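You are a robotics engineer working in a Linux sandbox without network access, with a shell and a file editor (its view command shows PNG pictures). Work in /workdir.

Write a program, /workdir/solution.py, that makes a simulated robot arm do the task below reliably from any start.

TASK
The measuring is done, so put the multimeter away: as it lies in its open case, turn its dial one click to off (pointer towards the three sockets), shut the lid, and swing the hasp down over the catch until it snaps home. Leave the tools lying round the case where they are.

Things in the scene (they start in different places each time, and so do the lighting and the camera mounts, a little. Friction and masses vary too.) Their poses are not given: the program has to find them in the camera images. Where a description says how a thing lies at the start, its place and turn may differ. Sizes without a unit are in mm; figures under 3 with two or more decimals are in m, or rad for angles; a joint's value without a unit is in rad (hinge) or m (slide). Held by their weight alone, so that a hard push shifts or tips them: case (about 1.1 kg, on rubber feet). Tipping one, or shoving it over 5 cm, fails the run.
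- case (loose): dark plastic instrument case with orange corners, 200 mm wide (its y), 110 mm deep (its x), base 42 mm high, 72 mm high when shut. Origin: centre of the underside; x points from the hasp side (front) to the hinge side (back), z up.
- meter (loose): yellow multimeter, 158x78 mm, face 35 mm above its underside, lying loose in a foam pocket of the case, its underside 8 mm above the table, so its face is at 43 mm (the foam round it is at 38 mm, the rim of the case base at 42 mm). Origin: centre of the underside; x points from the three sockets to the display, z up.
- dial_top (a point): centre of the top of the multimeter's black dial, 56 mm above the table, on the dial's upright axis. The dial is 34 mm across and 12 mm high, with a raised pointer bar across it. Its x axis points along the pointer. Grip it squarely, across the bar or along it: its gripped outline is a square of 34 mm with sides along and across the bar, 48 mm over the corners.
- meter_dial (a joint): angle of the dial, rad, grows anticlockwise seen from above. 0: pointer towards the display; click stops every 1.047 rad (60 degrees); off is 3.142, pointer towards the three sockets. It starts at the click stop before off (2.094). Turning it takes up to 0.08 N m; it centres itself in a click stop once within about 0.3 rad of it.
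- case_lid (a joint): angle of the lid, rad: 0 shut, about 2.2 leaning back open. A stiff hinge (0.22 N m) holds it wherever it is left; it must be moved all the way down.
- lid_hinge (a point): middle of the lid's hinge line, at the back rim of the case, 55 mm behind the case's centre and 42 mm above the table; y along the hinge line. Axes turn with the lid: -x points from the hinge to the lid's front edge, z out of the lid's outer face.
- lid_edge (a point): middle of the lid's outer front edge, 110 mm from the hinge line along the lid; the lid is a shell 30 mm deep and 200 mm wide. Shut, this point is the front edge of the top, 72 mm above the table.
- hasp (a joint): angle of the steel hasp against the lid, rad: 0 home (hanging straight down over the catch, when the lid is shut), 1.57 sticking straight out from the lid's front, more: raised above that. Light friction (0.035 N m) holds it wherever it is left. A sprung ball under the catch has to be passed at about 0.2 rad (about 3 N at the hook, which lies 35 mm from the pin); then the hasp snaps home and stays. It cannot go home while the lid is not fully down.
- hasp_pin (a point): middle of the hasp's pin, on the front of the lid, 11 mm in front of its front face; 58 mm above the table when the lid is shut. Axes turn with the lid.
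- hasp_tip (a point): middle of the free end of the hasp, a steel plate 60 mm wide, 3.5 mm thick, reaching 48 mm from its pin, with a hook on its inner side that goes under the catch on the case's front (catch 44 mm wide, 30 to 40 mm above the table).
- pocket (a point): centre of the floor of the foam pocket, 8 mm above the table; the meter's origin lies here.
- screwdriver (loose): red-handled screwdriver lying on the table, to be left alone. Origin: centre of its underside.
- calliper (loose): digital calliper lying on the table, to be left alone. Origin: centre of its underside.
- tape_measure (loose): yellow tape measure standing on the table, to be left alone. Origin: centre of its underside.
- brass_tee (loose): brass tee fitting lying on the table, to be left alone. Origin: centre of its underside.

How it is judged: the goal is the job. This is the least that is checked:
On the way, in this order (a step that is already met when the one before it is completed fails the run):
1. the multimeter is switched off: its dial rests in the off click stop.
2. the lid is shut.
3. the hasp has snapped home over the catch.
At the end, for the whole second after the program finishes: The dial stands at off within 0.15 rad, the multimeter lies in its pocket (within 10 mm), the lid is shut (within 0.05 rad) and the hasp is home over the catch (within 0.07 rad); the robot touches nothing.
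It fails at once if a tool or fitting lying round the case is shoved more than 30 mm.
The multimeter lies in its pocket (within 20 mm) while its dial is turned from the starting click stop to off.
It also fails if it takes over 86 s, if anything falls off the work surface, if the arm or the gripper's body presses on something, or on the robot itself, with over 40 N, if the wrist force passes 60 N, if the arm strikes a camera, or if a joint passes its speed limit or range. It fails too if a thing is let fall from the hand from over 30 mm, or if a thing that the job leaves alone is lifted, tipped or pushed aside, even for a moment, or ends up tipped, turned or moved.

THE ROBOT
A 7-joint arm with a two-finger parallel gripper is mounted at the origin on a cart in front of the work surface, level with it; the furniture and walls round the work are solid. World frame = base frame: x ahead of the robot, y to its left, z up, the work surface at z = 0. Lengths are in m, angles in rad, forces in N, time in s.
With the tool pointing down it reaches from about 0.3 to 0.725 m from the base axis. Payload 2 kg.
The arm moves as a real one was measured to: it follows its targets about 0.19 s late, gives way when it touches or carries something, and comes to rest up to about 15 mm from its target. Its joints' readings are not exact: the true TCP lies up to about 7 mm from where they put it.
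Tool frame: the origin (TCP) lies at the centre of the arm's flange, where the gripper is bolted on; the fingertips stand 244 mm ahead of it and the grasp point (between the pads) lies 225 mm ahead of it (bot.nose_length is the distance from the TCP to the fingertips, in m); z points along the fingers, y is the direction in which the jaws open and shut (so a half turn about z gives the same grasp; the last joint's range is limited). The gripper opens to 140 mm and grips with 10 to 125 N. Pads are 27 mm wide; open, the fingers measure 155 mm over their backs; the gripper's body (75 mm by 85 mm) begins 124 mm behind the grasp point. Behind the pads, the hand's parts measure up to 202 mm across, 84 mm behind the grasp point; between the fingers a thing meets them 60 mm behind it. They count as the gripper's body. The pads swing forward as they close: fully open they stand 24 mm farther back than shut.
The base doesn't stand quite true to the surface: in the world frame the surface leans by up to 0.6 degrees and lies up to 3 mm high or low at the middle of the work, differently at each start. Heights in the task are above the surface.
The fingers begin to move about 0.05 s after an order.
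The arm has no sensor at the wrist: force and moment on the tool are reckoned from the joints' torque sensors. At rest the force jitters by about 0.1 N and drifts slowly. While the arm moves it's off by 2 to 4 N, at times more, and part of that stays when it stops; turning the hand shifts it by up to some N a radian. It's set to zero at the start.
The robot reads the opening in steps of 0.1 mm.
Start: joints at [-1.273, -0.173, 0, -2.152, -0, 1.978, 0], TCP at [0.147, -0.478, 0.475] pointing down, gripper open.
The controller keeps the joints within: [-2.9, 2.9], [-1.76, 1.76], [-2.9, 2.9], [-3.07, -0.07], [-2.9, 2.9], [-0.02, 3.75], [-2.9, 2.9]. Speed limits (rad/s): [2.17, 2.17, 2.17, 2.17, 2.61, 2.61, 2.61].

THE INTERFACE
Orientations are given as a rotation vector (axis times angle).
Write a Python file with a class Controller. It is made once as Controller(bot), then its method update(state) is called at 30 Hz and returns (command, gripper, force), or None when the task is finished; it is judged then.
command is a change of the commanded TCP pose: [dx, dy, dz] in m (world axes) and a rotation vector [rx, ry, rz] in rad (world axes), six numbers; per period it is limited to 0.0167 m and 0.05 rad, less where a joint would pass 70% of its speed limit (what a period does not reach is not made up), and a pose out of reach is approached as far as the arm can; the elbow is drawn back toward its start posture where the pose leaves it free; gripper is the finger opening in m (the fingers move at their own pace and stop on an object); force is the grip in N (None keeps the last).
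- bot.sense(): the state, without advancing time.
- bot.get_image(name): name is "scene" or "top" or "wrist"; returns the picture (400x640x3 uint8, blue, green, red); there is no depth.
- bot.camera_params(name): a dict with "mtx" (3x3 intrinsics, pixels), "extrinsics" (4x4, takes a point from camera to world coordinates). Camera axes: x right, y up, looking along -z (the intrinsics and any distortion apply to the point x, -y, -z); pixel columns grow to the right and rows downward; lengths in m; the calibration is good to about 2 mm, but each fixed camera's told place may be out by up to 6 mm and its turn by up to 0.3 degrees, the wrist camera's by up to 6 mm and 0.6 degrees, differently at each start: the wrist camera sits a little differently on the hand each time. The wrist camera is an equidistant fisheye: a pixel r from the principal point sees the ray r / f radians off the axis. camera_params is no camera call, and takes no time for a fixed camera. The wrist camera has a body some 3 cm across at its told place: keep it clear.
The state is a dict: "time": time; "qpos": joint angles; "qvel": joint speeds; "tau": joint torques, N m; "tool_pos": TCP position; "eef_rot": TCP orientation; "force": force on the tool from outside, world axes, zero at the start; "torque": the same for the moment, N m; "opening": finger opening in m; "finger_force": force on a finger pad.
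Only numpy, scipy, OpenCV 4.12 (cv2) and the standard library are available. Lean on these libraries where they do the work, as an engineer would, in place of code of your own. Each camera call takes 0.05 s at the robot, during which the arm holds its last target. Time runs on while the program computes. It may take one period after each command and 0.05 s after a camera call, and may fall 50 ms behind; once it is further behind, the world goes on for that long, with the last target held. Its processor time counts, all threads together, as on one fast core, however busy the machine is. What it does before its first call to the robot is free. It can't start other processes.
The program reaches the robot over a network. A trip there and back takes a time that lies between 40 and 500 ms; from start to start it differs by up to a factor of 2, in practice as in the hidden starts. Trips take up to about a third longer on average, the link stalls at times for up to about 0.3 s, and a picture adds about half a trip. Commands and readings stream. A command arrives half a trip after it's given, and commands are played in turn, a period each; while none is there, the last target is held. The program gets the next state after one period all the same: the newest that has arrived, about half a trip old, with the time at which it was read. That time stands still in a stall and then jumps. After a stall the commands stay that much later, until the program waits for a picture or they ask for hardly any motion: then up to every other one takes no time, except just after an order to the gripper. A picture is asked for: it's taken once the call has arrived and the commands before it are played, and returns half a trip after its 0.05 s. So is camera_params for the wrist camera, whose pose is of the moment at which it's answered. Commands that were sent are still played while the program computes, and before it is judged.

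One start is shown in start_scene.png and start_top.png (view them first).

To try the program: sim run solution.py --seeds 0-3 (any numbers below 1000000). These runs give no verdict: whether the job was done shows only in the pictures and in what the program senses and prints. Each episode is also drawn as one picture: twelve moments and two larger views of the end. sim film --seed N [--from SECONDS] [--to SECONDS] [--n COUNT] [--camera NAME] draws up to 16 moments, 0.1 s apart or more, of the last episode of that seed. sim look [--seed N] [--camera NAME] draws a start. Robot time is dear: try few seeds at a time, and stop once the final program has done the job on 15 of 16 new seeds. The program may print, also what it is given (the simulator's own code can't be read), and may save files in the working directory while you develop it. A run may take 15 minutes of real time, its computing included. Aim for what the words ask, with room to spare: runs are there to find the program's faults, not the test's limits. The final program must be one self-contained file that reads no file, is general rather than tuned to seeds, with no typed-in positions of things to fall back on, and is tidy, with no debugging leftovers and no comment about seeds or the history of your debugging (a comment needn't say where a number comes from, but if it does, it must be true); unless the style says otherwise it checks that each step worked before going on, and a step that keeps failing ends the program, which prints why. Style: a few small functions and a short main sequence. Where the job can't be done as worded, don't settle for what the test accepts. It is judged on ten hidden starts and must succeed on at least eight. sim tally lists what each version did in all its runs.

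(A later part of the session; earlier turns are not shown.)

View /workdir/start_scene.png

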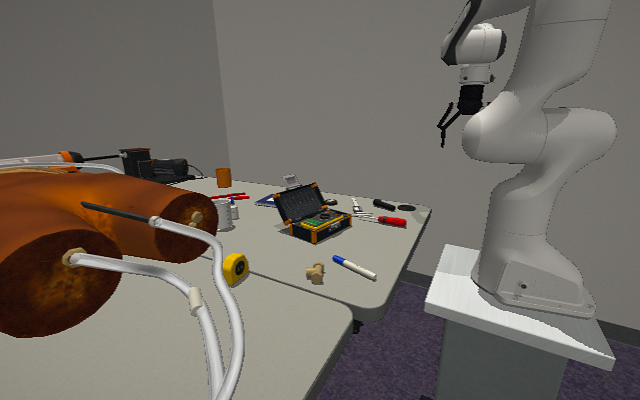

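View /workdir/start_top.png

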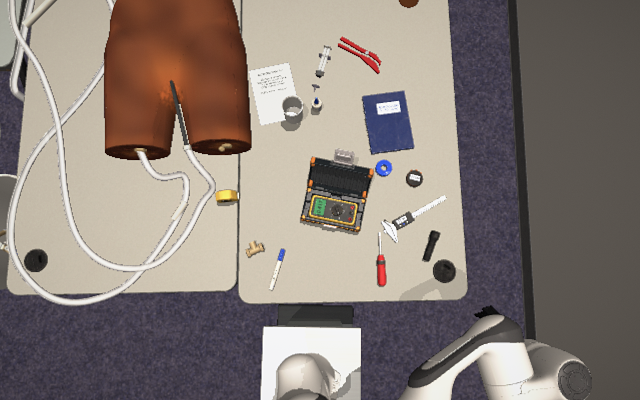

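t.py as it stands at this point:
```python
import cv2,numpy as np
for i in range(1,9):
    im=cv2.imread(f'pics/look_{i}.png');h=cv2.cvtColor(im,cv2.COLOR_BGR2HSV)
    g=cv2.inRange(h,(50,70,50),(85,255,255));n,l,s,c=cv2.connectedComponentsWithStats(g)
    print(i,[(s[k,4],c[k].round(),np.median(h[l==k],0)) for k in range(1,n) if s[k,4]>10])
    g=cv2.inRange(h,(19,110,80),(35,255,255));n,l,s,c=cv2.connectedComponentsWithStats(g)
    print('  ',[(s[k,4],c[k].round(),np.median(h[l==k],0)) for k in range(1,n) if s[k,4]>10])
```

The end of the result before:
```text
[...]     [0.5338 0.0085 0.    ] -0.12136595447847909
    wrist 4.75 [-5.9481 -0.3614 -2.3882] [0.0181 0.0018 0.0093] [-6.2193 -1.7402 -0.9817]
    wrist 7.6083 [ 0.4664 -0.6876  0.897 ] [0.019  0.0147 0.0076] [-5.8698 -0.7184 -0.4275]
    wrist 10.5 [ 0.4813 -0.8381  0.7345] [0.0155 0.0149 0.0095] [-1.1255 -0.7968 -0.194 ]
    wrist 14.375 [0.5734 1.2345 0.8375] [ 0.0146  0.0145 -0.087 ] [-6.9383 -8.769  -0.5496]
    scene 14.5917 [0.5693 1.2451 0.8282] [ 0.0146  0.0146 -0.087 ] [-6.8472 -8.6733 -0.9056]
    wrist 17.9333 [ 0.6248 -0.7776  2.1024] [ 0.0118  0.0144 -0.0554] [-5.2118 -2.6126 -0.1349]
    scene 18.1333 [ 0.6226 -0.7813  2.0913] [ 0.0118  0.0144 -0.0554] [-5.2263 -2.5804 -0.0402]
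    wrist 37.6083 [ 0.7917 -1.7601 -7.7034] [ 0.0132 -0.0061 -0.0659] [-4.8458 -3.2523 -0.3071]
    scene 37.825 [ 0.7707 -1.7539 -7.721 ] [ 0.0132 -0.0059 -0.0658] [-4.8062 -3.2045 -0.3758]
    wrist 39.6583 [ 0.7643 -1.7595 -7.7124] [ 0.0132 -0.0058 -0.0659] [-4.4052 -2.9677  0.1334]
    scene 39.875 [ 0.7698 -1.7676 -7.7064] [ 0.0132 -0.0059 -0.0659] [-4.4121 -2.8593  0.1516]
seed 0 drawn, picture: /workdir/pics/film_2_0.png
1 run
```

```bash
cd /workdir; cat > t.py <<'E'
import cv2,numpy as np,pickle
from scipy.spatial.transform import Rotation as R
np.set_printoptions(precision=1,suppress=True,linewidth=200)
log,sh=pickle.load(open('d/p1.pkl','rb'))
w=[s[1] for s in sh if s[0]=='wrist'];sc=[s[1] for s in sh if s[0]=='scene']
w+=sc[2:4]
cv2.imwrite('m.png',np.vstack([np.hstack(w[i:i+3]) for i in (0,3,6)]))
cv2.imwrite('m2.png',cv2.resize(w[1],None,fx=3,fy=3,interpolation=cv2.INTER_CUBIC))
for st,p,r in log[::10]:
    r=R.from_rotvec(r);m=R.from_rotvec(st['eef_rot']);t=p+r.apply([0,0,.244]);tm=st['tool_pos']+m.apply([0,0,.244])
    print('%.1f'%st['time'],t*1e3,(tm-t)*1e3,(m*r.inv()).as_rotvec()*1e3,st['force'],st['qpos']*57.3)
E
python3 t.py
```

View /workdir/m.png

View /workdir/m2.png

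```text
0.0 [ 147.  -478.   231.5] [-0.1 -0.1  0. ] [-0.  -0.  -0.4] [0. 0. 0.] [ -72.9  -10.     0.  -123.3   -0.   113.4    0. ]
0.7 [ 160.9 -460.4  231. ] [-13.9 -17.7   0.6] [ -0.1   0.  -41.5] [-0.3 -0.  -0.4] [ -72.9  -10.     0.  -123.3   -0.   113.4    0. ]
1.1 [ 196.6 -415.7  229.5] [-35.6 -52.3  -1.7] [   6.2    5.8 -113.8] [-1.4 -0.4 -0.7] [ -71.9  -10.3    1.  -124.1   -0.   113.4   -0. ]
1.4 [ 249.5 -349.1  227.4] [-55.5 -82.   -1.2] [   4.7   18.6 -177.5] [-2.2 -0.2 -2.4] [ -68.9  -13.8    3.4 -127.9    0.   113.4    0. ]
1.7 [ 313.4 -268.7  224.8] [-65.5 -97.4   0.5] [  -2.2   21.8 -215.4] [-2.4 -0.6 -0.7] [ -63.1  -19.4    7.3 -133.3    1.5  113.4   -0. ]
2.1 [ 380.6 -184.2  222.1] [-65.5 -95.2   1.1] [  -7.4   17.1 -208.1] [-4.1 -0.9 -1.6] [ -54.6  -23.6   12.3 -137.1    4.3  113.4    0. ]
2.4 [ 442.9 -105.9  219.6] [-70.4 -86.4   0.5] [ -11.5   18.5 -186.4] [-4.5 -0.5 -1.3] [ -45.7  -24.3   17.3 -137.5    6.5  113.4    0.6]
2.7 [492.8 -43.1 217.6] [-67.6 -70.2   2.2] [ -25.9    6.9 -151. ] [-5.4 -1.4 -1.2] [ -37.7  -21.5   21.7 -134.8    6.9  114.5    2.4]
3.1 [524.3  -3.4 216.4] [-48.3 -40.4   1.7] [  1.8  -1.2 -99.6] [-2.6 -0.7 -1.5] [ -31.3  -14.7   24.3 -128.7    6.7  115.2    3.6]
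3.4 [533.8   8.5 216. ] [-24.1 -11.5  -0.2] [ 10.7   1.3 -31.3] [-4.9 -1.3 -0.2] [ -26.4   -8.4   24.6 -123.     4.5  115.2    4.8]
3.7 [533.8   8.5 216. ] [-8.2  4.8 -2.5] [15.3  2.3  7.2] [-5.8 -1.6 -2. ] [ -23.2   -5.1   23.5 -120.1    3.2  115.2    5.4]
4.0 [533.8   8.5 216. ] [-6.4  3.5 -2.6] [17.2  2.   8. ] [-6.8 -1.3 -1. ] [ -20.7   -4.7   20.8 -119.8    3.   115.2    5.4]
4.4 [533.8   8.5 215.9] [-6.3  3.9 -2.1] [17.6  1.4  9.2] [-6.2 -1.5 -1.4] [ -18.2   -4.7   18.5 -119.8    2.8  115.2    5.5]
5.1 [533.8   8.5 202. ] [-6.4  4.  11.6] [18.2  2.   9.2] [-6.4 -1.7 -1.3] [ -15.9   -4.6   16.3 -119.8    2.6  115.2    5.6]
5.4 [533.8   8.5 171.2] [-5.2  4.2 34.2] [19.7  8.9  8.9] [-6.  -2.9  0.4] [ -14.2   -3.6   14.7 -119.9    2.3  115.8    5.8]
5.8 [533.8   8.5 138. ] [-2.9  4.2 36.9] [21.1 11.3  8.2] [-6.2 -0.3 -0.8] [ -12.5   -1.5   13.1 -122.     1.8  119.9    6.2]
6.1 [533.8   8.5 117.9] [-3.2  4.2 23. ] [21.  13.3  7.7] [-5.4 -0.7 -2.9] [ -11.     0.7   11.7 -124.7    1.3  124.6    6.5]
6.4 [533.8   8.5 116. ] [-3.6  4.3  3.7] [21.1 15.   7.5] [-6.3 -1.7  0. ] [  -9.7    2.4   10.5 -126.     1.   127.5    6.7]
6.8 [533.8   8.5 116. ] [-3.2  4.3  1.1] [20.8 14.8  7.6] [-6.3 -1.   0. ] [  -8.5    2.6    9.3 -126.1    1.   127.9    6.7]
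7.1 [533.8   8.5 116. ] [-3.2  4.1  1. ] [20.  14.7  7.6] [-6.8 -0.6 -0.3] [  -7.5    2.6    8.3 -126.1    1.   127.9    6.7]
7.8 [533.8   8.5 116. ] [-3.1  3.9  1. ] [19.3 14.3 53. ] [-5.5 -0.5 -0.6] [  -6.3    2.6    7.1 -126.1    1.   127.9    6.7]
8.1 [533.8   8.5 116. ] [-3.1  3.6  0.9] [ 20.4  12.3 261.8] [-5.2 -0.9 -0.4] [  -5.9    2.6    6.6 -126.1    1.   127.9    9. ]
8.4 [533.8   8.5 116. ] [-3.2  3.6  0.9] [ 20.8  10.9 418.1] [-5.5 -0.7 -0. ] [  -5.     2.6    5.8 -126.1    1.   127.9   20.5]
8.8 [533.8   8.5 116. ] [-3.2  3.6  0.9] [ 19.6  11.8 350.1] [-2.9  0.6 -0.7] [  -4.     2.6    4.8 -126.1    1.   127.9   41.5]
9.1 [533.8   8.5 116. ] [-3.2  3.5  0.8] [ 17.5  13.8 146.4] [-2.5  1.  -0.3] [  -3.1    2.6    4.  -126.1    1.   127.9   58.9]
9.4 [533.8   8.5 116. ] [-3.2  3.3  0.8] [16.3 14.8 22.1] [-1.7  0.6 -1. ] [  -2.7    2.6    3.5 -126.1    1.   127.9   66. ]
9.8 [533.8   8.5 116. ] [-3.2  3.   0.8] [15.9 14.9 10. ] [-1.4 -0.8 -0.9] [  -2.4    2.6    3.1 -126.1    1.   127.9   66.7]
10.1 [533.8   8.5 116. ] [-3.2  3.   0.8] [15.7 14.9  8.3] [-1.1 -1.1 -0.4] [  -2.1    2.6    2.8 -126.1    1.   127.9   66.7]
10.8 [533.8   8.5 116. ] [-3.2  3.   0.8] [  14.4   16.  -127. ] [-1.3 -1.   0. ] [  -1.8    2.6    2.6 -126.1    1.   127.9   66.7]
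11.2 [533.8   8.5 116. ] [-3.2  5.   0.8] [  12.3   17.7 -367.8] [-2.8  0.6 -2.2] [  -1.6    2.6    2.6 -126.1    1.   127.9   61.4]
11.5 [533.8   8.5 116. ] [-3.2  4.9  0.8] [  10.9   18.7 -523.4] [-3.7  0.4 -0.7] [  -1.6    2.6    2.6 -126.1    1.   127.9   42.6]
11.8 [533.8   8.5 116. ] [-3.2  5.   0.8] [  10.2   19.2 -603.2] [-5.  -1.5 -1.6] [  -1.6    2.6    2.6 -126.1    1.   127.9   16. ]
12.2 [533.8   8.5 116. ] [-3.   5.   0.8] [  10.2   18.7 -628.5] [-6.7 -2.7 -0.8] [  -1.6    2.6    2.6 -126.1    1.   127.9  -11.8]
12.5 [533.8   8.5 116. ] [-2.8  5.   0.9] [  11.3   17.5 -513.6] [-4.5 -5.3 -0.2] [  -1.6    2.6    2.6 -126.1    1.   128.   -40.6]
12.8 [533.8   8.5 116. ] [-2.8  5.   0.9] [  12.9   16.2 -319.6] [-4.8 -8.4  0. ] [  -1.6    2.6    2.6 -126.1    1.   128.   -63.3]
13.2 [533.8   8.5 116. ] [-2.8  5.   0.9] [  14.4   14.8 -125.3] [-5.9 -7.9 -0.4] [  -1.6    2.6    2.6 -126.1    1.   128.   -75.4]
13.5 [533.8   8.5 116. ] [-2.8  5.   0.9] [ 14.6  14.6 -89.3] [-7.3 -8.7 -0.7] [  -1.6    2.6    2.6 -126.1    1.   128.   -77.5]
13.8 [533.8   8.5 116. ] [-2.8  4.9  0.9] [ 14.6  14.5 -87.2] [-6.6 -8.9 -0.7] [  -1.6    2.6    2.6 -126.1    1.   128.   -77.6]
14.8 [533.8   8.5 115.4] [-2.8  5.   1.5] [ 14.9  14.3 -48.6] [-6.8 -8.9 -0.8] [  -1.6    2.6    2.6 -126.1    1.   128.   -77.6]
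15.1 [533.8   8.5 111.9] [-2.8  3.2  5. ] [ 16.2  12.7 154.4] [-6.3 -8.4  0.5] [  -1.6    2.6    2.4 -126.1    1.   128.   -76.8]
15.4 [533.8   8.5 106.1] [-3.   2.5  8.7] [ 17.   10.8 337.8] [-6.6 -7.8 -1.7] [  -1.2    2.7    2.  -126.3    1.   128.3  -66.6]
15.8 [533.8   8.5  99.6] [-2.9  2.8  9.4] [ 16.8  10.1 392.9] [-6.3 -6.2 -0.7] [  -0.5    3.2    1.3 -126.7    1.   129.1  -46.5]
16.1 [533.8   8.5  94.2] [-2.7  2.7  8.1] [ 15.6  10.7 324.4] [-7.3 -2.6 -0.6] [   0.2    3.8    0.6 -127.     1.   130.1  -23. ]
16.4 [533.8   8.5  91.3] [-2.7  2.5  5.8] [ 14.   12.1 185.5] [-6.9 -3.1 -1.4] [   0.8    4.2    0.  -127.3    1.   130.8   -4.5]
16.8 [533.8   8.5  91. ] [-2.8  2.3  2.7] [12.2 14.  -4.1] [-6.5 -0.8 -1. ] [   1.1    4.6   -0.3 -127.4    1.   131.2    7.3]
17.1 [533.8   8.5  91. ] [-2.8  2.2  2.1] [ 11.8  14.4 -52.1] [-4.9 -1.8  0.3] [   1.1    4.6   -0.3 -127.5    1.   131.3   10.1]
17.4 [533.8   8.5  91. ] [-2.8  2.2  2.1] [ 11.8  14.4 -55.1] [-5.3 -2.6  0.1] [   1.1    4.6   -0.3 -127.5    1.   131.3   10.3]
18.3 [534.4   8.5  91. ] [-3.5  2.2  2.1] [ 11.8  14.4 -55.4] [-5.3 -2.9 -0. ] [   1.1    4.6   -0.3 -127.5    1.   131.3   10.3]
18.6 [538.    8.5  91. ] [-6.9  2.2  2.1] [ 11.8  14.2 -55.4] [-5.5 -2.8  0. ] [   1.1    4.6   -0.3 -127.5    1.   131.3   10.3]
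19.0 [543.1   8.5  91. ] [-11.6   2.2   1.5] [ 11.8  13.3 -55.4] [-5.1 -3.4 -0.6] [   1.1    4.7   -0.3 -127.5    1.   131.4   10.3]
19.3 [547.4   8.5  91. ] [-14.8   2.2   0.2] [ 11.7  12.4 -55.4] [-5.5 -1.7 -1.3] [   1.1    4.9   -0.3 -127.4    1.   131.6   10.3]
19.6 [548.8   8.5  91. ] [-11.6   2.2   0.3] [ 11.8   9.6 -55.4] [-4.4  0.2  0.3] [   1.1    5.5   -0.3 -126.7    1.   131.6   10.3]
20.0 [548.8   8.5  91. ] [-8.5  2.3 -0.2] [ 11.8   8.5 -55.4] [-5.7 -1.1  0.3] [   1.1    6.    -0.3 -126.1    1.   131.6   10.3]
20.3 [548.8   8.5  91. ] [-8.1  2.3 -0.3] [ 11.8   8.5 -55.4] [-5.7 -0.4  0.6] [   1.1    6.    -0.3 -126.1    1.   131.6   10.3]
20.6 [545.3   8.5  91. ] [-4.6  2.2 -0.3] [ 11.8   8.4 -55.4] [-5.4 -0.7  0.2] [   1.1    6.    -0.3 -126.1    1.   131.6   10.3]
21.0 [536.4   8.5  91. ] [ 4.3  2.3 -0.3] [ 11.8   8.5 -55.4] [-5.5 -0.5  0.2] [   1.1    6.    -0.3 -126.1    1.   131.6   10.3]
21.3 [526.3   8.5  91. ] [12.6  2.2 -1.7] [ 11.7  11.6 -55.5] [-5.7  0.3 -0.1] [   1.1    6.    -0.3 -126.2    1.   131.6   10.3]
21.6 [519.7   8.5  91. ] [10.1  2.1 -5.2] [ 11.3  22.  -55.7] [-4.8 -1.6 -2.8] [   1.1    5.4   -0.3 -127.5    1.   131.7   10.3]
22.0 [518.8   8.5  91. ] [ 3.7  2.  -4.2] [ 11.4  21.6 -55.9] [-6.  -0.5 -0.5] [   1.1    4.2   -0.3 -129.     1.   132.    10.3]
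22.1 [518.8   8.5  91. ] [ 1.8  2.  -3.9] [ 11.4  21.1 -55.9] [-5.7 -0.9 -0.6] [   1.1    3.9   -0.3 -129.4    1.   132.1   10.3]
22.6 [519.1   8.5  91. ] [ 1.2  2.  -3.9] [ 11.4  20.8 -55.9] [-5.3 -0.8 -0.7] [   1.1    3.8   -0.3 -129.5    1.   132.1   10.3]
23.0 [522.1   8.5  91. ] [-1.8  2.  -3.9] [ 11.4  20.5 -55.9] [-5.5 -1.2 -0.7] [   1.1    3.8   -0.3 -129.5    1.   132.1   10.3]
23.3 [527.1   8.5  91. ] [-6.3  2.  -3.8] [ 11.5  19.2 -55.9] [-5.8 -0.8 -0.6] [   1.1    3.8   -0.3 -129.5    1.   132.2   10.3]
23.6 [531.7   8.5  91. ] [-10.    2.   -3.6] [ 11.5  16.7 -55.9] [-5.9 -2.  -0.6] [   1.1    3.8   -0.3 -129.5    1.   132.3   10.3]
24.0 [533.8   8.5  91. ] [-9.9  2.  -2. ] [ 11.7  12.6 -55.9] [-6.7 -1.3 -2.3] [   1.1    3.8   -0.3 -129.3    1.   132.4   10.3]
24.3 [533.8   8.5  91. ] [-8.1  2.  -0.6] [ 11.9   9.3 -55.9] [-4.2 -2.  -1.7] [   1.1    3.8   -0.3 -129.1    1.   132.4   10.3]
24.6 [533.8   8.5  91. ] [-8.   2.  -0.5] [ 11.9   9.1 -55.9] [-4.6 -2.3 -1.2] [   1.1    3.8   -0.3 -129.1    1.   132.4   10.3]
25.0 [533.8   9.7  91. ] [-8.   0.9 -0.5] [ 11.9   9.1 -55.9] [-4.5 -2.6 -1.2] [   1.1    3.8   -0.3 -129.1    1.   132.4   10.3]
25.3 [533.8  13.7  91. ] [-8.  -3.1 -0.5] [ 11.9   9.1 -56.4] [-4.7 -2.4 -1. ] [   1.1    3.8   -0.3 -129.1    1.   132.4   10.3]
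25.6 [533.8  18.8  91. ] [-8.  -5.6 -0.5] [ 12.1   9.2 -57.1] [-4.7 -2.4 -0.2] [   1.1    3.8   -0.1 -129.1    1.   132.4   10.6]
25.9 [533.8  22.6  91. ] [-8.1 -4.1 -0.4] [ 12.3   9.1 -57. ] [-5.2 -2.5  1. ] [   1.4    3.8    0.2 -129.     1.   132.4   11.2]
26.3 [533.8  23.5  91. ] [-8.1 -2.6 -0.4] [ 12.4   9.  -57.3] [-5.5 -2.7 -0.1] [   1.6    3.8    0.3 -129.     1.   132.4   11.5]
26.6 [533.8  23.5  91. ] [-8.1  0.  -0.3] [ 12.4   8.9 -57.2] [-6.5 -3.2 -0.9] [   1.8    3.8    0.3 -129.     1.   132.4   11.8]
26.9 [533.8  23.4  91. ] [-8.1  0.4 -0.3] [ 12.4   8.9 -57.2] [-6.6 -3.4 -0.9] [   1.9    3.8    0.3 -129.     1.   132.4   11.8]
27.3 [533.8  18.6  91. ] [-8.1  5.2 -0.3] [ 12.4   8.9 -57.1] [-6.4 -3.3 -1. ] [   1.9    3.8    0.3 -129.     1.   132.4   11.8]
27.6 [533.8   9.   91. ] [-8.1 14.7 -0.3] [ 12.4   9.  -57.2] [-6.5 -3.  -1. ] [   1.9    3.8    0.3 -129.     1.   132.4   11.8]
28.0 [533.8  -0.7  91. ] [-7.9 19.4 -0.3] [ 11.9   8.8 -66.5] [-7.8 -1.9 -0.6] [   1.8    3.8   -0.2 -129.     1.   132.4   11.8]
28.3 [533.8  -6.2  91. ] [-7.7 15.7 -0.3] [ 11.4   8.7 -81.6] [-5.4 -0.3 -0.6] [   1.4    3.8   -0.7 -129.     1.   132.4   11.7]
28.4 [533.8  -6.5  91. ] [-7.6 12.9 -0.3] [ 11.3   8.6 -83.2] [-5.1 -0.7 -0.3] [   1.1    3.8   -0.8 -129.     1.   132.4   11.4]
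29.0 [533.8  -6.5  91. ] [-7.6  6.8 -0.3] [ 11.2   8.5 -83.7] [-4.7  0.7 -0.9] [   0.7    3.8   -1.  -129.     1.   132.4   10.8]
29.3 [533.8  -5.8  91. ] [-7.6  6.1 -0.3] [ 11.2   8.5 -83.8] [-4.5  0.5 -1.2] [   0.7    3.8   -1.  -129.     1.   132.4   10.8]
29.6 [533.8  -2.3  91. ] [-7.6  2.4 -0.3] [ 11.2   8.5 -83.9] [-4.6  0.5 -1.2] [   0.6    3.8   -1.  -129.     1.   132.4   10.8]
30.0 [533.8   2.8  91. ] [-7.6 -2.2 -0.3] [ 11.2   8.5 -83.1] [-5.2  0.4 -0.5] [   0.6    3.8   -0.9 -129.     1.   132.4   10.8]
30.1 [533.8   7.1  91. ] [-7.6 -4.5 -0.3] [ 11.5   8.5 -79.3] [-4.7 -0.7  0.1] [   0.6    3.8   -0.7 -129.     1.   132.4   10.8]
30.6 [533.8   8.5  91. ] [-7.6 -1.7 -0.3] [ 11.9   8.6 -71.7] [-4.2 -1.8 -0.5] [   0.6    3.8   -0.3 -129.     1.   132.4   10.8]
31.0 [533.8   8.5  91. ] [-7.7  0.6 -0.3] [ 12.2   8.6 -67.4] [-5.5 -1.8  0.4] [   0.6    3.8   -0.  -129.     1.   132.4   10.8]
31.3 [533.8   8.5  91. ] [-7.7  0.8 -0.3] [ 12.2   8.6 -67. ] [-4.8 -2.2  0.6] [   0.7    3.8   -0.  -129.     1.   132.4   10.8]
31.6 [533.8   8.5  93.3] [-7.7  0.8 -2.6] [ 12.2   8.6 -67. ] [-5.2 -2.2  0.7] [   0.7    3.8   -0.  -129.     1.   132.4   10.8]
31.8 [533.8   8.5  99.3] [-7.5  0.8 -8.4] [ 12.2   8.4 -66.9] [-5.1 -2.2  1. ] [   0.7    3.8   -0.  -129.     1.   132.4   10.8]
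32.3 [533.8   8.5 106. ] [ -4.7   0.9 -13. ] [ 12.5   3.3 -66.9] [-5.3 -1.4  0.2] [   0.7    3.8   -0.  -128.7    1.   132.4   10.8]
32.6 [533.8   8.5 110.4] [  0.    1.1 -13.7] [ 12.8  -5.4 -66.6] [-6.  -3.5  0.1] [   0.7    3.8   -0.  -128.2    1.   132.4   10.8]
33.0 [533.8   8.5 111. ] [  2.1   1.2 -10.5] [ 13.   -5.8 -66.4] [-7.6 -2.   0.4] [   0.7    3.8   -0.  -127.6    1.   131.8   10.8]
33.3 [533.8   8.5 111. ] [ 2.4  1.2 -7.8] [ 13.1  -6.  -66.3] [-5.5 -1.   0.1] [   0.7    3.6   -0.  -127.4    1.   131.4   10.8]
33.6 [533.8   8.5 110.6] [ 2.3  1.2 -7.4] [ 13.1  -5.9 -66.2] [-5.4 -0.8 -0.2] [   0.7    3.6   -0.  -127.4    1.   131.4   10.8]
33.9 [533.8   8.5 106.6] [ 2.3  1.2 -3.4] [ 13.1  -5.9 -66.2] [-5.7 -0.8 -0.2] [   0.7    3.6   -0.  -127.4    1.   131.4   10.8]
34.3 [533.8   8.5 100. ] [2.3 1.2 3.3] [ 13.1  -5.9 -66.2] [-5.5 -1.1 -0. ] [   0.7    3.6   -0.  -127.4    1.   131.4   10.8]
34.6 [533.8   8.5  93.8] [1.7 1.2 8. ] [ 13.   -3.2 -66.2] [-5.1 -0.5  1.1] [   0.7    3.7   -0.  -127.4    1.   131.4   10.8]
35.0 [533.8   8.5  91. ] [-0.1  1.2  7. ] [ 12.6   3.9 -66.3] [-4.4 -1.1 -1. ] [   0.7    4.1   -0.  -127.5    1.   131.4   10.8]
35.3 [533.8   8.5  91. ] [-2.3  1.2  2.8] [ 12.3  12.  -66.3] [-6.1 -1.8 -1.1] [   0.7    4.5   -0.  -127.5    1.   131.4   10.8]
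35.6 [533.8   8.5  91. ] [-2.7  1.2  1.9] [ 12.2  13.7 -66.3] [-5.4 -2.4 -0.8] [   0.7    4.6   -0.  -127.5    1.   131.4   10.8]
36.0 [533.8   8.5  92.9] [-2.7  1.2 -0. ] [ 12.2  13.7 -66.3] [-6.  -2.7 -0.8] [   0.7    4.6   -0.  -127.5    1.   131.4   10.8]
36.3 [533.8   8.5  99.6] [-2.7  1.2 -6.7] [ 12.2  13.7 -66.3] [-5.8 -2.4 -0.2] [   0.7    4.6   -0.  -127.5    1.   131.4   10.8]
36.6 [533.8   8.5 108.2] [ -2.6   1.2 -15.1] [ 12.2  13.3 -66.4] [-6.3 -2.2 -1.1] [   0.7    4.6   -0.  -127.5    1.   131.4   10.8]
37.0 [533.8   8.5 114.5] [  0.8   1.3 -15.1] [ 12.8   1.1 -66.2] [-5.6 -1.3 -0.6] [   0.7    4.    -0.  -127.4    1.   131.4   10.8]
37.9 [533.8   8.5 116. ] [ 2.3  1.4 -7.7] [ 13.2  -5.9 -65.8] [-5.2 -3.2 -0.1] [   0.7    3.1   -0.  -127.2    1.   130.7   10.8]
38.2 [533.8   8.5 116. ] [ 2.3  1.4 -7.7] [ 13.2  -5.8 -65.9] [-4.9 -3.5  0.3] [   0.7    3.1   -0.  -127.2    1.   130.7   10.8]
38.6 [533.8   8.5 116. ] [ 2.3  1.4 -7.7] [ 13.2  -5.8 -65.9] [-4.3 -3.5  0.1] [   0.7    3.1   -0.  -127.2    1.   130.7   10.8]
38.8 [533.8   8.5 116. ] [ 2.3  1.4 -7.7] [ 13.2  -5.8 -65.8] [-4.5 -3.3  0.1] [   0.7    3.1   -0.  -127.2    1.   130.7   10.8]
39.2 [533.8   8.5 116. ] [ 2.3  1.4 -7.7] [ 13.2  -5.8 -65.9] [-4.4 -3.2  0.3] [   0.7    3.1   -0.  -127.2    1.   130.7   10.8]
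```

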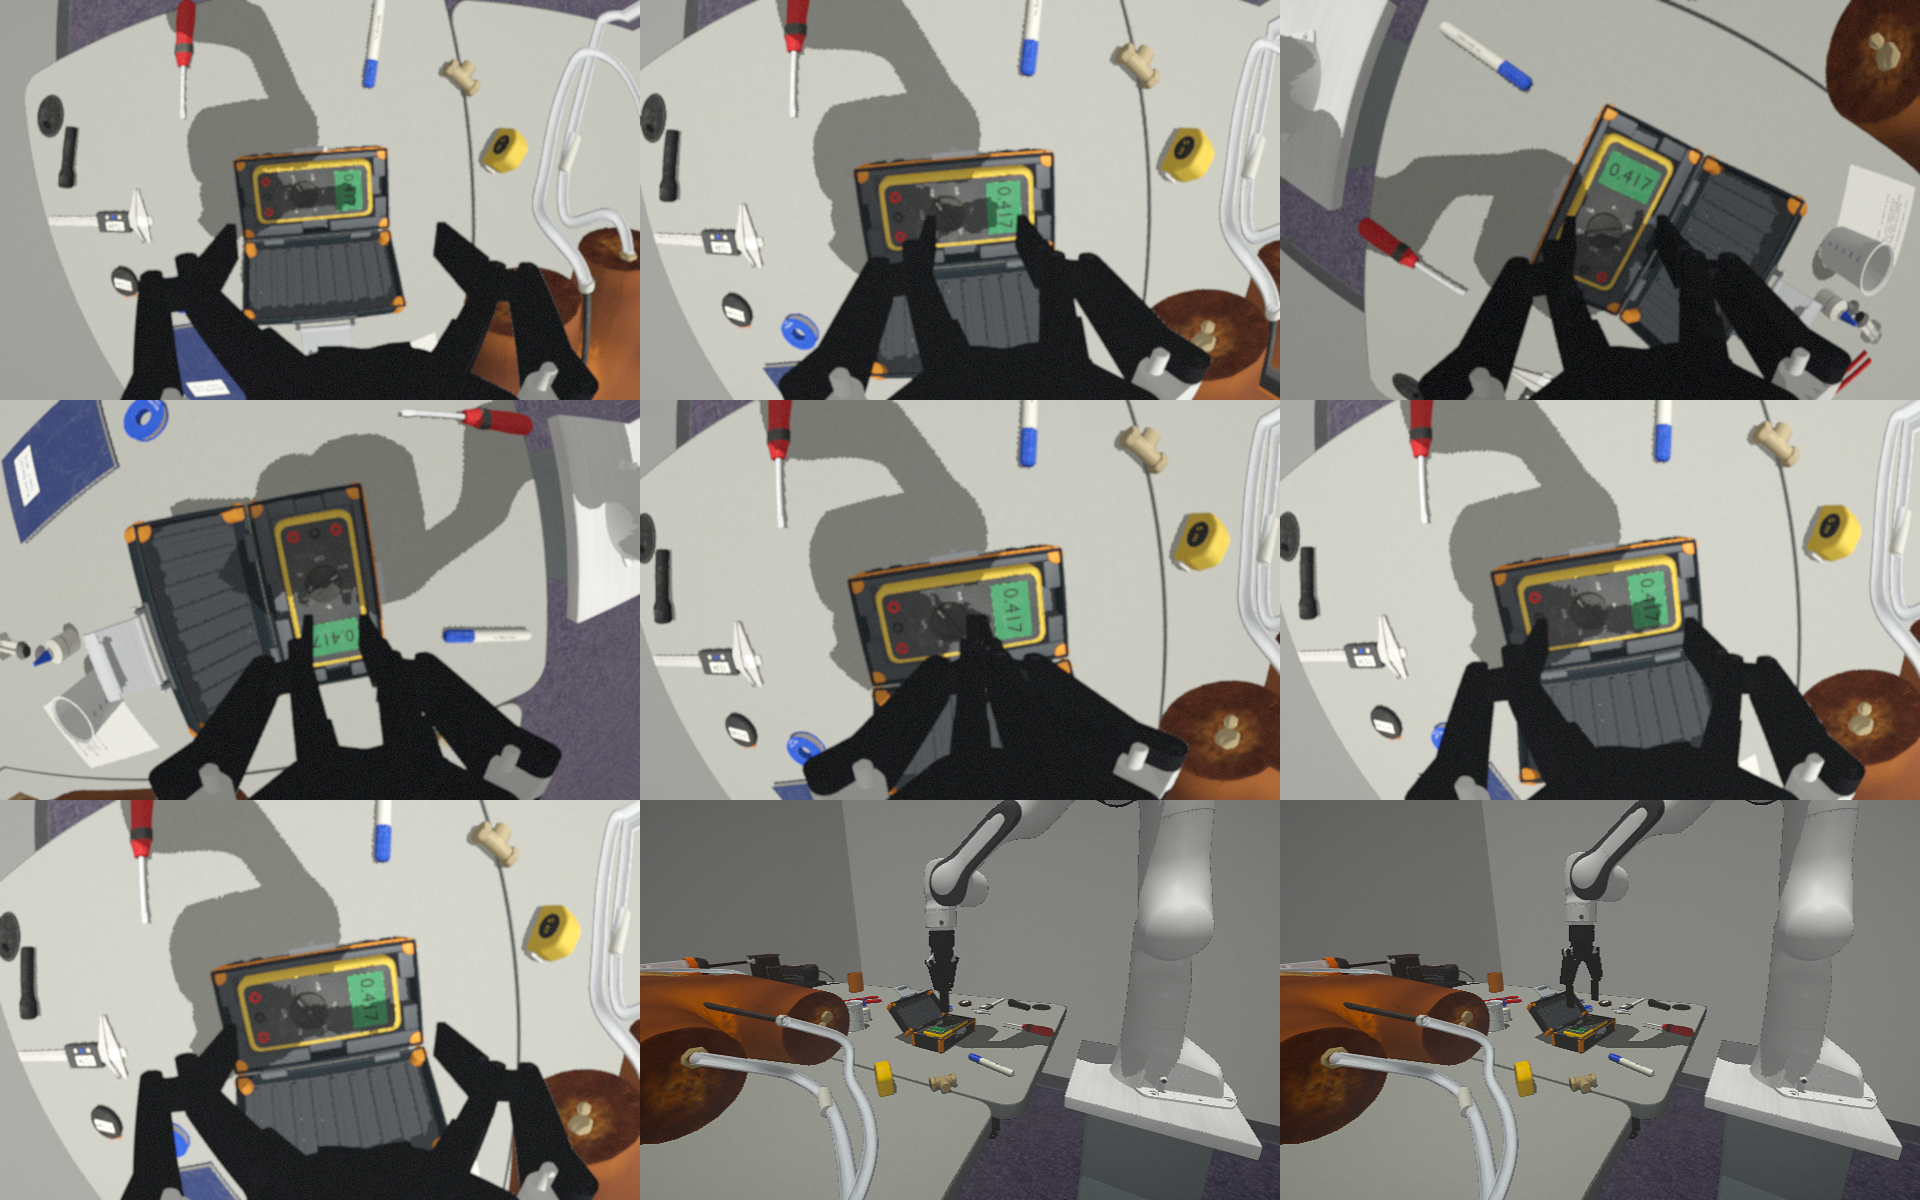

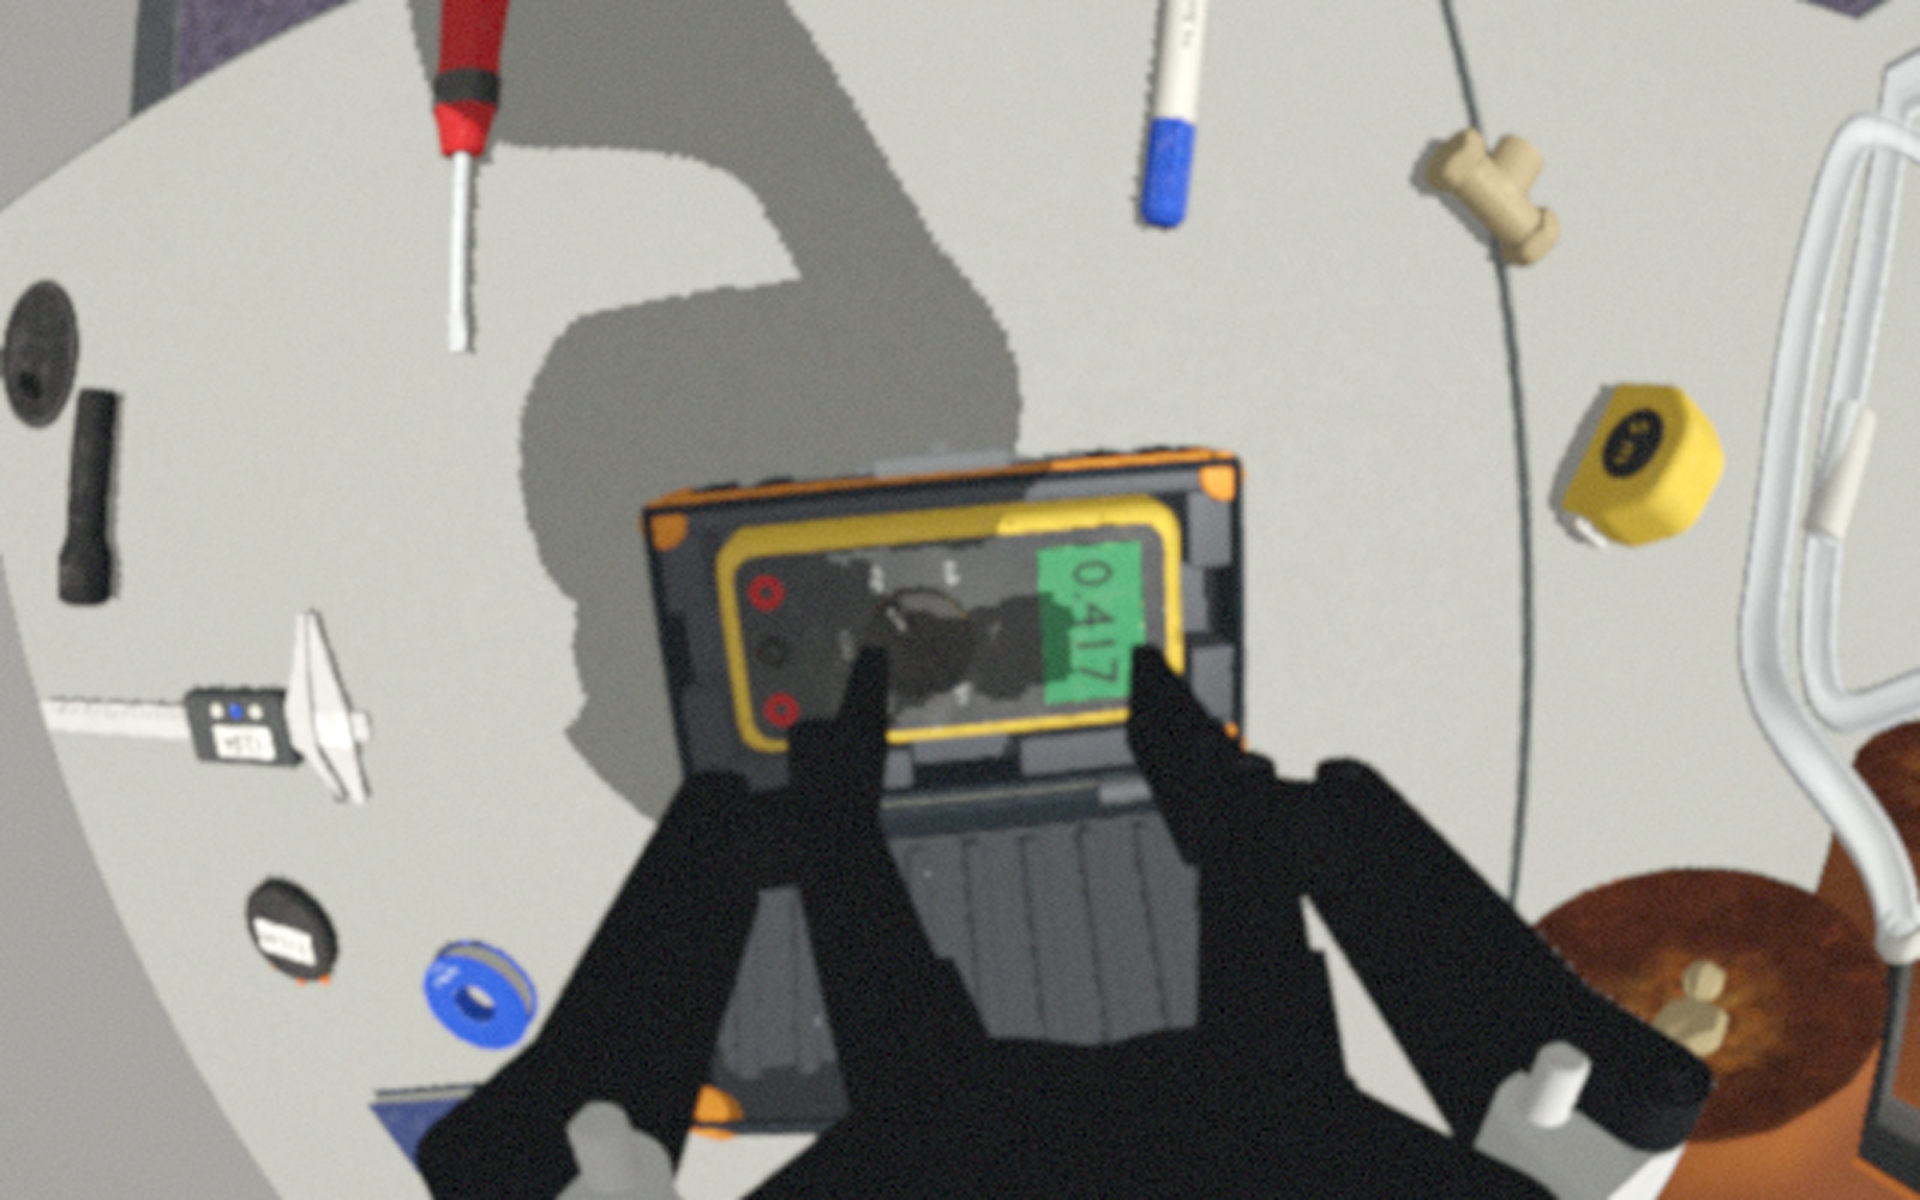

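```bash
cd /workdir; cat > t.py <<'E'
import cv2,numpy as np,pickle
from scipy.spatial.transform import Rotation as R
from scipy.optimize import least_squares
np.set_printoptions(precision=2,suppress=True,linewidth=200)
log,sh=pickle.load(open('d/p1.pkl','rb'))
W=[s for s in sh if s[0]=='wrist']
def T(p,r):
    M=np.eye(4);M[:3,:3]=R.from_rotvec(r).as_matrix();M[:3,3]=p;return M
K=W[0][2]['mtx']
def proj(E,P):
    c=(P-E[:3,3])@E[:3,:3]*[1,-1,-1];r=np.hypot(c[:,0],c[:,1]);return K[:2,2]+K[0,0]*c[:,:2]*(np.arctan2(r,c[:,2])/r)[:,None]
H=[T(s[3]['tool_pos'],s[3]['eef_rot']) for s in W]
for h,s in zip(H,W):print((np.linalg.inv(h)@s[2]['extrinsics'])[:3,3]*1e3)
X=np.linalg.inv(H[0])@W[0][2]['extrinsics']
C=T([.5338,.0085,0],[0,0,-.04])
P0=np.array([[-.02,-.058,.043],[.02,-.058,.043],[0,.045,.043],[-.047,.092,.042],[-.047,-.092,.042]])@C[:3,:3].T+C[:3,3]
obs=[]
for i,s in enumerate(W):
    h=cv2.cvtColor(s[1],cv2.COLOR_BGR2HSV)
    red=cv2.inRange(h,(170,110,50),(180,255,255))|cv2.inRange(h,(0,110,50),(5,255,255));g=cv2.inRange(h,(50,70,50),(85,255,255));o=cv2.inRange(h,(8,130,70),(18,255,255))
    for j,m in enumerate([red,red,g]):
        if j==2 and i in(3,):continue
        cs=[cv2.moments(cv2.convexHull(c)) for c in cv2.findContours(m,0,1)[0]];cs=np.array([[c['m10']/c['m00'],c['m01']/c['m00']] for c in cs if c['m00']>20])
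        d=np.linalg.norm(cs-proj(H[i]@X,P0[j:j+1]),axis=1)
        if d.min()<20: obs.append((i,j,cs[d.argmin()]))
def res(x):
    Y=T(x[:3],[0,0,0])@X@T([0,0,0],x[3:6]);P=x[6:].reshape(-1,3)
    return np.r_[np.concatenate([proj(H[i]@Y,P[j:j+1])[0]-u for i,j,u in obs])/.3,x[:3]/.004,x[3:6]/.006]
r=least_squares(res,np.r_[np.zeros(6),P0[:3].ravel()],x_scale=.001,loss='soft_l1');print(r.x*1e3,r.fun*.3)
x=r.x;Y=T(x[:3],[0,0,0])@X@T([0,0,0],x[3:6]);P=x[6:].reshape(-1,3)
m=P[:2].mean(0);d=P[2]-m;print(np.linalg.norm(d),np.linalg.norm(P[0]-P[1]))
C=T(m+d*.55,[0,0,np.arctan2(d[1],d[0])-np.pi/2]);print(C[:3,3]*1e3)
out=[]
for i in (0,6,3,4):
    gx,gy=np.mgrid[-.075:.075:.00025,-.12:.12:.00025]
    Q=np.c_[gx.ravel(),gy.ravel(),0*gx.ravel()]@C[:3,:3].T+C[:3,3]
    im=cv2.remap(W[i][1],proj(H[i]@Y,Q).reshape(*gx.shape,2).astype('f'),None,cv2.INTER_CUBIC);im=(255*(im/255)**.6).astype('u1')
    im[20::40,::40]=255;im[300,::4]=255;im[::4,480]=255;out.append(im)
cv2.imwrite('m.png',np.vstack([np.hstack(out[:2]),np.hstack(out[2:])]))
im0=pickle.load(open('d/p0.pkl','rb'))['wrist'][0];out=[]
for im,o,z in((im0,.14,.22),(W[0][1],.14,.22),(W[3][1],.034,.2433)):
    im=cv2.resize(im[200:270,190:490],None,fx=6,fy=6,interpolation=cv2.INTER_CUBIC);im=(255*(im/255)**.6).astype('u1')
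    for u in proj(Y,np.array([[a,b*o/2,z] for a in(-.0135,.0135) for b in(-1,1)])):cv2.circle(im,tuple(((u-[190,200]+.5)*6).astype(int)),3,(0,0,255),-1)
    out.append(im)
cv2.imwrite('m2.png',np.vstack(out));pickle.dump(Y,open('d/Y0.pkl','wb'))
E
python3 t.py
```

View /workdir/m.png

View /workdir/m2.png

```text
[-74.87  13.36  20.53]
[-74.87  13.36  20.53]
[-74.87  13.37  20.53]
[-74.87  13.36  20.54]
[-74.87  13.36  20.54]
[-74.87  13.36  20.53]
[-74.87  13.36  20.53]
[ -3.06  13.81   1.03   2.09 -42.93  -0.81 511.48 -58.51  47.63 551.53 -59.45  47.82 533.62  46.21  47.52] [ 0.07  0.44  0.2   0.13  0.02 -0.4   0.   -0.07 -0.11 -0.18  0.36  0.24  0.12 -0.73 -0.09 -0.16  0.06 -0.09  0.17  0.02 -0.02  0.03 -0.17  0.13 -0.05  0.12  0.18 -0.11 -0.24 -0.05 -0.11  0.02 -0.15
  0.2  -0.06  0.11 -0.23  1.04  0.08  0.1  -2.15 -0.04]
0.10521474190925863 0.040062761281256375
[532.67  -1.12  47.61]
```

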